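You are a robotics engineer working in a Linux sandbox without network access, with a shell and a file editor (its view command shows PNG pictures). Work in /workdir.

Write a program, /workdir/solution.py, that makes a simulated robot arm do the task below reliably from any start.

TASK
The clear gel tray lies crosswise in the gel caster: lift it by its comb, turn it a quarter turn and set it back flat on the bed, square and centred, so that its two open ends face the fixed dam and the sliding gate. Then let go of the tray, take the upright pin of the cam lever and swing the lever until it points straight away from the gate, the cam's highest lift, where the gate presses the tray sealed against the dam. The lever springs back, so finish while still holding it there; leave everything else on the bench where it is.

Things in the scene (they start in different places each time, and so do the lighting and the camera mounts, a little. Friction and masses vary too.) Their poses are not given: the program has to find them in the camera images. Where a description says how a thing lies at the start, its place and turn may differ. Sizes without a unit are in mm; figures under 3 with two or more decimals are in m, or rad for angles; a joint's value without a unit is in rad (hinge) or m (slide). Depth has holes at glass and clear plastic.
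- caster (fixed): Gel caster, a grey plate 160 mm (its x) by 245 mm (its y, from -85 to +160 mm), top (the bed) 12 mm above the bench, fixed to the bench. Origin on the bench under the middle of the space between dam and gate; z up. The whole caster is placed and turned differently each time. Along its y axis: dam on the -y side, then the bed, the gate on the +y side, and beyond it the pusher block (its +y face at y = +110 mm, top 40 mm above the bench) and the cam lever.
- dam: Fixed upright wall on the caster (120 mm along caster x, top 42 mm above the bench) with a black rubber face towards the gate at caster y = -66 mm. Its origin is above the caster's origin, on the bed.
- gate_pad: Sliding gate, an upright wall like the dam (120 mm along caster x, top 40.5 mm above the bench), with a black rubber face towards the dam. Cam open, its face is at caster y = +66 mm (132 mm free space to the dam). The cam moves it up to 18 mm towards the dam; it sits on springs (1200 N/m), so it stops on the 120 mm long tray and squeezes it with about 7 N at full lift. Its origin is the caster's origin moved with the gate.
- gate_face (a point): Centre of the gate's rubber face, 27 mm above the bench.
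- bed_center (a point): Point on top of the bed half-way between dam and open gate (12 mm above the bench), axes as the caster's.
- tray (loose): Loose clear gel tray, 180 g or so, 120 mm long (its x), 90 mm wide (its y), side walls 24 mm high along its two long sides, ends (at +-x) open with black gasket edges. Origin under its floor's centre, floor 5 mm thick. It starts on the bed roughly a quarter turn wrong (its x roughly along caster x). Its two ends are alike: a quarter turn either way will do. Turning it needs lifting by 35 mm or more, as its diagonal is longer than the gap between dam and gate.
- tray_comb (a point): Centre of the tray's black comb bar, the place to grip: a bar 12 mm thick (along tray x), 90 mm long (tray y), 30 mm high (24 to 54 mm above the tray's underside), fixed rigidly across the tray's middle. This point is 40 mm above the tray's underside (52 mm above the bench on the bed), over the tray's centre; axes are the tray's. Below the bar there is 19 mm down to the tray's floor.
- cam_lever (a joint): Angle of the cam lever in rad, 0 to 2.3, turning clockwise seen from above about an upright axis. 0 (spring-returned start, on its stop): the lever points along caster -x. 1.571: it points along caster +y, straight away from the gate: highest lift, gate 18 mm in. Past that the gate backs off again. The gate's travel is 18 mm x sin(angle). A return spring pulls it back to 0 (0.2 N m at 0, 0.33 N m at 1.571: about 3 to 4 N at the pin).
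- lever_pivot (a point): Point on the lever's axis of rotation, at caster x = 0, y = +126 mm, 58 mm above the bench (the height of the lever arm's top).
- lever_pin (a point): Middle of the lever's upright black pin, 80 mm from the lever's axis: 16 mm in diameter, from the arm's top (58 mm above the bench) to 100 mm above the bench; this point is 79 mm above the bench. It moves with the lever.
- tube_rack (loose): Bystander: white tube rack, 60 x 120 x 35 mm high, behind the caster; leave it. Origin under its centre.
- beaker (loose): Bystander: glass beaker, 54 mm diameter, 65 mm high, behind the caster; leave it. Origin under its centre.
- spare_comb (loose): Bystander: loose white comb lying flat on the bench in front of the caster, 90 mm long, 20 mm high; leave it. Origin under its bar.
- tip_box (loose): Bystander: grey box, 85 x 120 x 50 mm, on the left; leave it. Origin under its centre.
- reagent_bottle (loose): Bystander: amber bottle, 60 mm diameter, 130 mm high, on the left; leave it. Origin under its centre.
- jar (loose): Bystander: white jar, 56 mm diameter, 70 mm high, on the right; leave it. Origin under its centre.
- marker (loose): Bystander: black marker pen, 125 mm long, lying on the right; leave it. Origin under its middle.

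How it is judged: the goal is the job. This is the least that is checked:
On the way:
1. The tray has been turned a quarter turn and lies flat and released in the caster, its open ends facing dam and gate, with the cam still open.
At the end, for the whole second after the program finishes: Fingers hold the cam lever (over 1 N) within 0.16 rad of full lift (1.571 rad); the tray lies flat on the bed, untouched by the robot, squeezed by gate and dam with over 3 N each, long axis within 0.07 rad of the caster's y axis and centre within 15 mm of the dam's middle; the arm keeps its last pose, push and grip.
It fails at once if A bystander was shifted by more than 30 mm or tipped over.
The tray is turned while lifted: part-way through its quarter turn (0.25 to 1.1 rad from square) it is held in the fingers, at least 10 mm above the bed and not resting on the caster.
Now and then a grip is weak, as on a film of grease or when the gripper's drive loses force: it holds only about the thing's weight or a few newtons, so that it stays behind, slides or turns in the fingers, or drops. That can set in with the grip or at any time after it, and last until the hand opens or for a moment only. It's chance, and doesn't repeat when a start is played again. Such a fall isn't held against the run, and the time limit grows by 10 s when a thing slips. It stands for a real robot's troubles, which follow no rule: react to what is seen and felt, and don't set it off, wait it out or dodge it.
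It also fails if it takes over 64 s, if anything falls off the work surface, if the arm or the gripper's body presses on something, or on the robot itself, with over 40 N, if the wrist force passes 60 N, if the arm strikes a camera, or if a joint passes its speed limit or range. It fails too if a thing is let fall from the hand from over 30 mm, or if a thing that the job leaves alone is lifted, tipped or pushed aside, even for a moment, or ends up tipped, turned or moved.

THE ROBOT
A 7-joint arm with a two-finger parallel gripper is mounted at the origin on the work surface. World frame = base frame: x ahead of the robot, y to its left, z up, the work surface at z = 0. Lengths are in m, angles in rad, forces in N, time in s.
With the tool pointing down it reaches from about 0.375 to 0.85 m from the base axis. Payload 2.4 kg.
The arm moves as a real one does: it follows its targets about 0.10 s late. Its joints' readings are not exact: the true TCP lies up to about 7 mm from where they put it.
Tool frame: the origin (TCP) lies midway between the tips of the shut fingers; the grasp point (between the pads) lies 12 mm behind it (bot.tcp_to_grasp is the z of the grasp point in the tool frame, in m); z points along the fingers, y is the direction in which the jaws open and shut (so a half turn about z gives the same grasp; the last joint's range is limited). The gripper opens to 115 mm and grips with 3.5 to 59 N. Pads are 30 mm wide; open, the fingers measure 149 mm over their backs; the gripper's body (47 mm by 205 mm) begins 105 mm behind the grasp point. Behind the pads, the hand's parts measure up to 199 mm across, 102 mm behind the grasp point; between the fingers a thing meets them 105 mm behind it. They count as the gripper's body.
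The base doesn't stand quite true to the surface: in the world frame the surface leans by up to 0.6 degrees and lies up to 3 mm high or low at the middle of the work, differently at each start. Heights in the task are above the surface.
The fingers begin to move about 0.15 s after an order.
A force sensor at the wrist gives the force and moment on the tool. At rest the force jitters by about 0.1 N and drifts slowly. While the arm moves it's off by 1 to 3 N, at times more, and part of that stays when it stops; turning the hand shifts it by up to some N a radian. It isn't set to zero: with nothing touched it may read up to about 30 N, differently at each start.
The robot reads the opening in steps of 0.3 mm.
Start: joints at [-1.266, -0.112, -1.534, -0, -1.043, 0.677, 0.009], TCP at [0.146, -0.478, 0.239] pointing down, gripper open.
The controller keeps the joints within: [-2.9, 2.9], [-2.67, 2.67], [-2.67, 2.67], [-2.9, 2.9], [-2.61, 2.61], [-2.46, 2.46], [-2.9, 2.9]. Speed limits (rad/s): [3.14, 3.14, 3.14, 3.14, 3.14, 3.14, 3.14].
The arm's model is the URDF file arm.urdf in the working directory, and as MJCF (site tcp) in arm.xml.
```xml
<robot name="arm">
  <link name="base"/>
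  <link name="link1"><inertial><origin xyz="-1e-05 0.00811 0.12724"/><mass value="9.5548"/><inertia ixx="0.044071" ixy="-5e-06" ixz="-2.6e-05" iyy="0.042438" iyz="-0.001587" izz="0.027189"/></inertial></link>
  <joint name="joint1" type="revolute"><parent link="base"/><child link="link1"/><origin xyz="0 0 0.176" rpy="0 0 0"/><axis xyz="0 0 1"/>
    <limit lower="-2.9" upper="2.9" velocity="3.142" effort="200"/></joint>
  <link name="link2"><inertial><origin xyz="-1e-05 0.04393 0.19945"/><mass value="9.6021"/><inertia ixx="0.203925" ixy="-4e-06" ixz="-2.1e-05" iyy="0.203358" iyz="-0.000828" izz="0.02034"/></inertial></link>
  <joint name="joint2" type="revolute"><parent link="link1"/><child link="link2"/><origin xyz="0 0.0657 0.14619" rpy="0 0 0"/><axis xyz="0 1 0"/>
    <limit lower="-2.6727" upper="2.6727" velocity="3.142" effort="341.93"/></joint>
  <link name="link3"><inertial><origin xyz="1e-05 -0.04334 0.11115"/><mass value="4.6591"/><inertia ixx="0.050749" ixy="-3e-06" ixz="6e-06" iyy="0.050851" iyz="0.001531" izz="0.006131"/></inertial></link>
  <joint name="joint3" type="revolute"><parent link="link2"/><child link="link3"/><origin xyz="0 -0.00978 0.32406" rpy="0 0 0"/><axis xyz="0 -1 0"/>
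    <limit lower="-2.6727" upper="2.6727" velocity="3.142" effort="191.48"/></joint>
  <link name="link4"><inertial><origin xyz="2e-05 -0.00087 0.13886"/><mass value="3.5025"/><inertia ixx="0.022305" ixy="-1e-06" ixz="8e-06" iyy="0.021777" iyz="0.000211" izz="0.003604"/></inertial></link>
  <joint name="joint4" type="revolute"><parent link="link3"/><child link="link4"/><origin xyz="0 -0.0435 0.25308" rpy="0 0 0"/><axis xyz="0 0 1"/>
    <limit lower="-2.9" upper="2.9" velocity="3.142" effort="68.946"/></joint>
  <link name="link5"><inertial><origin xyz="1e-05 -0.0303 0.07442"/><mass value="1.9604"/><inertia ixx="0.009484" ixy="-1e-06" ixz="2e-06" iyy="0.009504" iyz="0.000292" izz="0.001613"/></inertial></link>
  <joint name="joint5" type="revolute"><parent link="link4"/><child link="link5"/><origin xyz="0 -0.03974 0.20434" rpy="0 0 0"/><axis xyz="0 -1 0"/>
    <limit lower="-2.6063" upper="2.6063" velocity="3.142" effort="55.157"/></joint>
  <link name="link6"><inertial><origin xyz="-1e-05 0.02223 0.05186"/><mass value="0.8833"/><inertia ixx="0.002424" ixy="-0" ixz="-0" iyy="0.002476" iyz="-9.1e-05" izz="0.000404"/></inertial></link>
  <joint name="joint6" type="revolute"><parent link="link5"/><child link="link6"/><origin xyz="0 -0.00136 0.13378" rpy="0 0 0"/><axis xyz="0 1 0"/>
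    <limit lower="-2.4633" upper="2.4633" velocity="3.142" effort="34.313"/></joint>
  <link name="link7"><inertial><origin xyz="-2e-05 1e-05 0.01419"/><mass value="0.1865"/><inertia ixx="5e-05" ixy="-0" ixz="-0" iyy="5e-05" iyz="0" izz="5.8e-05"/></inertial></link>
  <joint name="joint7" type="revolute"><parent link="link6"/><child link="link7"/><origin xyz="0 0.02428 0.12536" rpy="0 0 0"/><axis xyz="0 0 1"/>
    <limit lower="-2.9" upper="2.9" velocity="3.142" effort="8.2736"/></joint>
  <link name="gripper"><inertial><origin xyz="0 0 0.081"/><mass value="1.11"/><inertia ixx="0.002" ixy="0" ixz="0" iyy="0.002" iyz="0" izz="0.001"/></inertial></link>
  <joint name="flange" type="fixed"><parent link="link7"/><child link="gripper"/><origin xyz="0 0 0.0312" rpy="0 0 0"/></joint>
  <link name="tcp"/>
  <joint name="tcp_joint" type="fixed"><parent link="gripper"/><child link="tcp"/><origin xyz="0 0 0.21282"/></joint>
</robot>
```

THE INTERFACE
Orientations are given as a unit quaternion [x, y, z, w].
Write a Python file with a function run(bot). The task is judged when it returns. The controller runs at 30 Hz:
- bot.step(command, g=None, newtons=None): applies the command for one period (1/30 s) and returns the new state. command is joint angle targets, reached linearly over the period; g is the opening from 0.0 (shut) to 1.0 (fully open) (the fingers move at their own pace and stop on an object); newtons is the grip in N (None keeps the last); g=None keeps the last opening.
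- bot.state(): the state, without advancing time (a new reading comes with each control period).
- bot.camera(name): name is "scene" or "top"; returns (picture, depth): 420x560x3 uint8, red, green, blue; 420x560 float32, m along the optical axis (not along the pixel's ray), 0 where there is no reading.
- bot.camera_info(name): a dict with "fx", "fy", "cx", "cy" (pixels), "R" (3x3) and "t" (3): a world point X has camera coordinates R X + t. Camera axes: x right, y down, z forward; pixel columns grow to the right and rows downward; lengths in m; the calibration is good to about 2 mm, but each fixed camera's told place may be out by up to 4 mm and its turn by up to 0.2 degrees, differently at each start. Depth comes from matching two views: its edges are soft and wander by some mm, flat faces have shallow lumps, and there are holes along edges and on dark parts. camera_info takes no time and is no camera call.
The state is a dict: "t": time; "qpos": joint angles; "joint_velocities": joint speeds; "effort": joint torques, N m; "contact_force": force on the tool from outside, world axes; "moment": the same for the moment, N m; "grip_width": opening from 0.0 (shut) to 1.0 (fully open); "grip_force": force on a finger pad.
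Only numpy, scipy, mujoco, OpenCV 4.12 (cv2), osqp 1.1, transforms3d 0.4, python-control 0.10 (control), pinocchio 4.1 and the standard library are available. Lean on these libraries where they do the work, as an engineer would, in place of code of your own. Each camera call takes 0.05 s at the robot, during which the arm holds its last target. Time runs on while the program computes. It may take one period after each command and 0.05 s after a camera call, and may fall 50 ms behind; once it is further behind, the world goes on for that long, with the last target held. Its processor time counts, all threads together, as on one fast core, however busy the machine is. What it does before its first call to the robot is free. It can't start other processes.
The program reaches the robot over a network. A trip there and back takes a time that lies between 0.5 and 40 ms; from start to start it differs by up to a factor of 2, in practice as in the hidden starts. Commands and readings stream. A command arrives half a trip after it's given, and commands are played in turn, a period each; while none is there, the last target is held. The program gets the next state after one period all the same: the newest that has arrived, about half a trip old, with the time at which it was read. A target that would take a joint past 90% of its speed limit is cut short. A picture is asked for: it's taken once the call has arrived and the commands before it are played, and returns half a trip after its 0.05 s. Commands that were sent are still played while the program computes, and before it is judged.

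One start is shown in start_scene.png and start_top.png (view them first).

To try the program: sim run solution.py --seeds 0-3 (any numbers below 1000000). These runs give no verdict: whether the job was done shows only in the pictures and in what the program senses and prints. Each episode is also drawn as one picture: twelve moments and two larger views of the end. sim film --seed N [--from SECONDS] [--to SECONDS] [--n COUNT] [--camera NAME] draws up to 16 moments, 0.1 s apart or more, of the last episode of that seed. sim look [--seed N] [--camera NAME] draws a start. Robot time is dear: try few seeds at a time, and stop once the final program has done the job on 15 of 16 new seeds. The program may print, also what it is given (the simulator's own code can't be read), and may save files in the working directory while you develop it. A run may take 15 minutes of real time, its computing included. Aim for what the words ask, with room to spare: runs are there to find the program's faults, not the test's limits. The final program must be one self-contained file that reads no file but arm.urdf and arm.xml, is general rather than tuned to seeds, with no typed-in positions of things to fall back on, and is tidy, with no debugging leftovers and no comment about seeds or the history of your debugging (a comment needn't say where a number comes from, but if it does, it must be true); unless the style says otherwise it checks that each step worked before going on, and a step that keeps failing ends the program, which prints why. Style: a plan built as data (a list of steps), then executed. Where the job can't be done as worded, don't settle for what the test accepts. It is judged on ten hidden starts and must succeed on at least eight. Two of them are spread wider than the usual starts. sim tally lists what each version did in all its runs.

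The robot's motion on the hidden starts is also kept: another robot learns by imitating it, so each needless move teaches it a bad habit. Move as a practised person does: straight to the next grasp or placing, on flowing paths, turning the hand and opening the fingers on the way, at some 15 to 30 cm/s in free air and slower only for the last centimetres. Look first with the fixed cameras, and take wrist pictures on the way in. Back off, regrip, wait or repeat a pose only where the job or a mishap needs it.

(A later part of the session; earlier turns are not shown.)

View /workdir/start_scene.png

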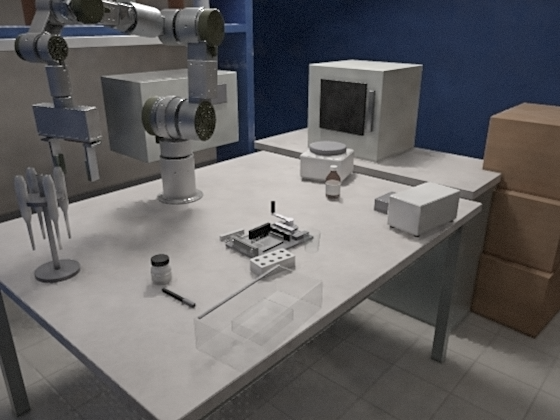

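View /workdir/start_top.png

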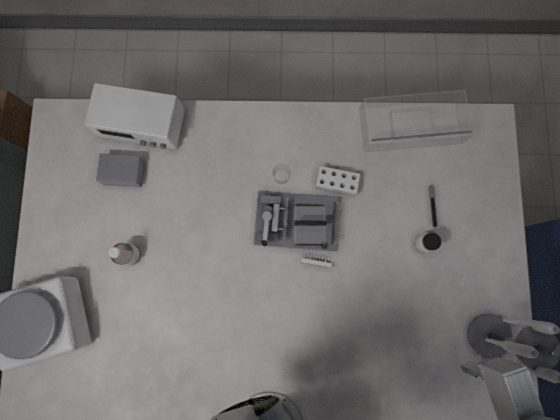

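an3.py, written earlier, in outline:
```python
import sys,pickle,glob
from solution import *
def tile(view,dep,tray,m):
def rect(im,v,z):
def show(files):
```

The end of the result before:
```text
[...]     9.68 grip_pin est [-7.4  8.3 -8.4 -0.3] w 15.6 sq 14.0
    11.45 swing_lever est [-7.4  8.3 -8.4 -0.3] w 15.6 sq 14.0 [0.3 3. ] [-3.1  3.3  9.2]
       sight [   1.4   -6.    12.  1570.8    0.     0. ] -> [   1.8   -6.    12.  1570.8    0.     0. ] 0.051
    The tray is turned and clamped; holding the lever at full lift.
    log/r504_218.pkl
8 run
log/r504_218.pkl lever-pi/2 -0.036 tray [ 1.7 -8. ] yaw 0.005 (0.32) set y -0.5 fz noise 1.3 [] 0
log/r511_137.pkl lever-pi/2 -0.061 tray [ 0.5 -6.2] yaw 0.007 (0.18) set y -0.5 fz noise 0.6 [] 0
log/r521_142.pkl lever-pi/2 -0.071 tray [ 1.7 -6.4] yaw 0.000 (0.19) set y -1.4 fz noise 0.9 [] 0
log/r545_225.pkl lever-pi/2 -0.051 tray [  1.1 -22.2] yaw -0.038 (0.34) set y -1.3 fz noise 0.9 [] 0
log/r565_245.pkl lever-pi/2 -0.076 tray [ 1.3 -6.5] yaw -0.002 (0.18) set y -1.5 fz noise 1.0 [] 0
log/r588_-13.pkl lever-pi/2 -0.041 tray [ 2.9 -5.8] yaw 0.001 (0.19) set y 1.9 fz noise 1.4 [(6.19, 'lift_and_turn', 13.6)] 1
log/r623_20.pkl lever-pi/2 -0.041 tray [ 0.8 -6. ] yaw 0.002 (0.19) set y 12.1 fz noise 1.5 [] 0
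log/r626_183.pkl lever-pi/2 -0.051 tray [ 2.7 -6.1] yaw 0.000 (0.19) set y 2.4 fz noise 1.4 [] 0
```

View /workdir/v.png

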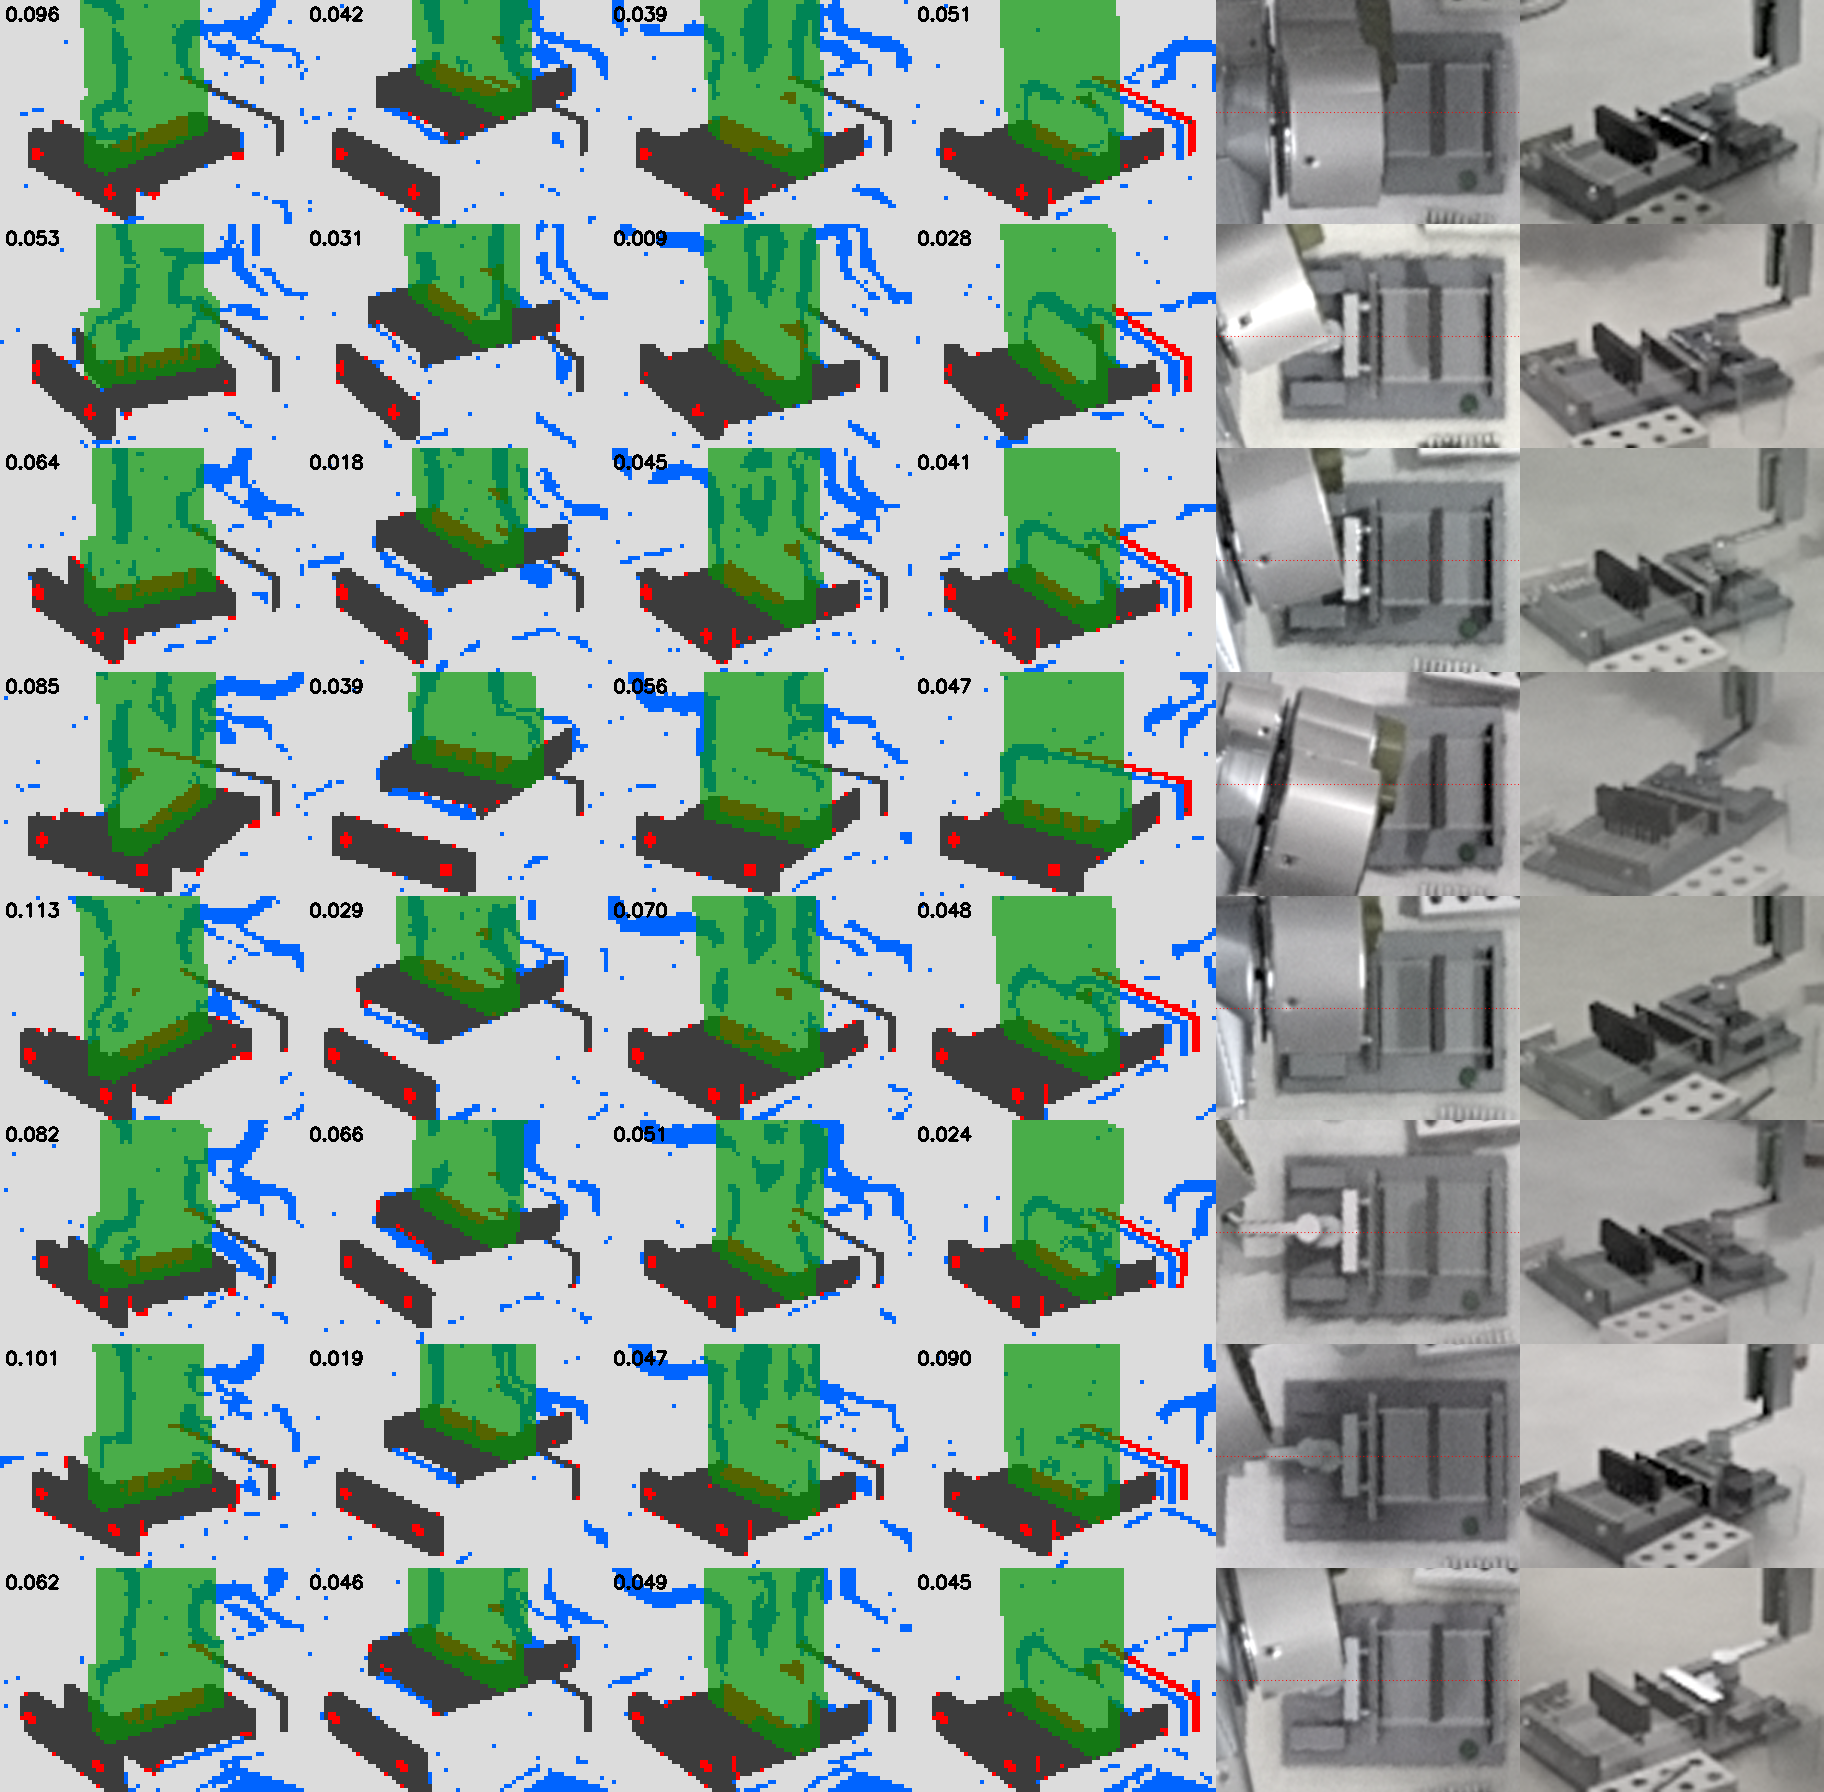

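```bash
cd /workdir; cat > lev2.py <<'E'
from an3 import *
out=[]
for fn in sys.argv[1:]:
    d=pickle.load(open(fn,'rb'));row=[]
    (im,dep),v=d['end']['top'];g=np.mgrid[.04:-.04:-.00025,.225:.1:-.00025];uv=View(**v).project(np.dstack([g[0],g[1],g[0]*0+.058])).astype(np.float32)
    a=cv2.convertScaleAbs(cv2.remap(im[...,::-1],uv,None,2),alpha=1.3);a[160,::4]=(0,0,255);row.append(a)
    (im,dep),v=d['end']['scene'];v=View(**v);c=v.project(np.array([0,.19,.07])).astype(int);a=cv2.resize(im[c[1]-16:c[1]+16,c[0]-25:c[0]+25,::-1],None,fx=10,fy=10,interpolation=2)
    for an,col in((0,(0,0,255)),(-.16,(255,0,0)),(.16,(255,0,0))):
        p=((v.project(np.array([[.08*np.sin(an),.126+.08*np.cos(an),z] for z in(.058,.075)]))-c+[25.5,16.5])*10).astype(int);cv2.line(a,p[0],p[1],col)
    out.append(np.hstack(row+[a]));print(fn,(d['L'][-1][3]-d['L'][-1][2])*1e3)
cv2.imwrite('v.png',np.vstack([np.hstack(out[i:i+2]) for i in range(0,len(out)-1,2)]))
E
python lev2.py log/r588* log/r623* log/r511* log/r521* log/r565* log/r545*
```

View /workdir/v.png

```text
log/r588_-13.pkl [-3.6  0.6 -2.6  7.4  2.7 -5.4]
log/r623_20.pkl [-4.3  1.6 -3.   6.7  5.8 -3.5]
log/r511_137.pkl [-3.5  1.4 -2.6  7.2  4.2 -3.3]
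log/r521_142.pkl [-4.2  1.9 -3.1  6.7  6.2 -2.5]
log/r565_245.pkl [-2.9  1.7 -2.8  2.7  4.8  1.1]
log/r545_225.pkl [-2.6  1.2 -2.8  2.8  4.1  1.2]
```

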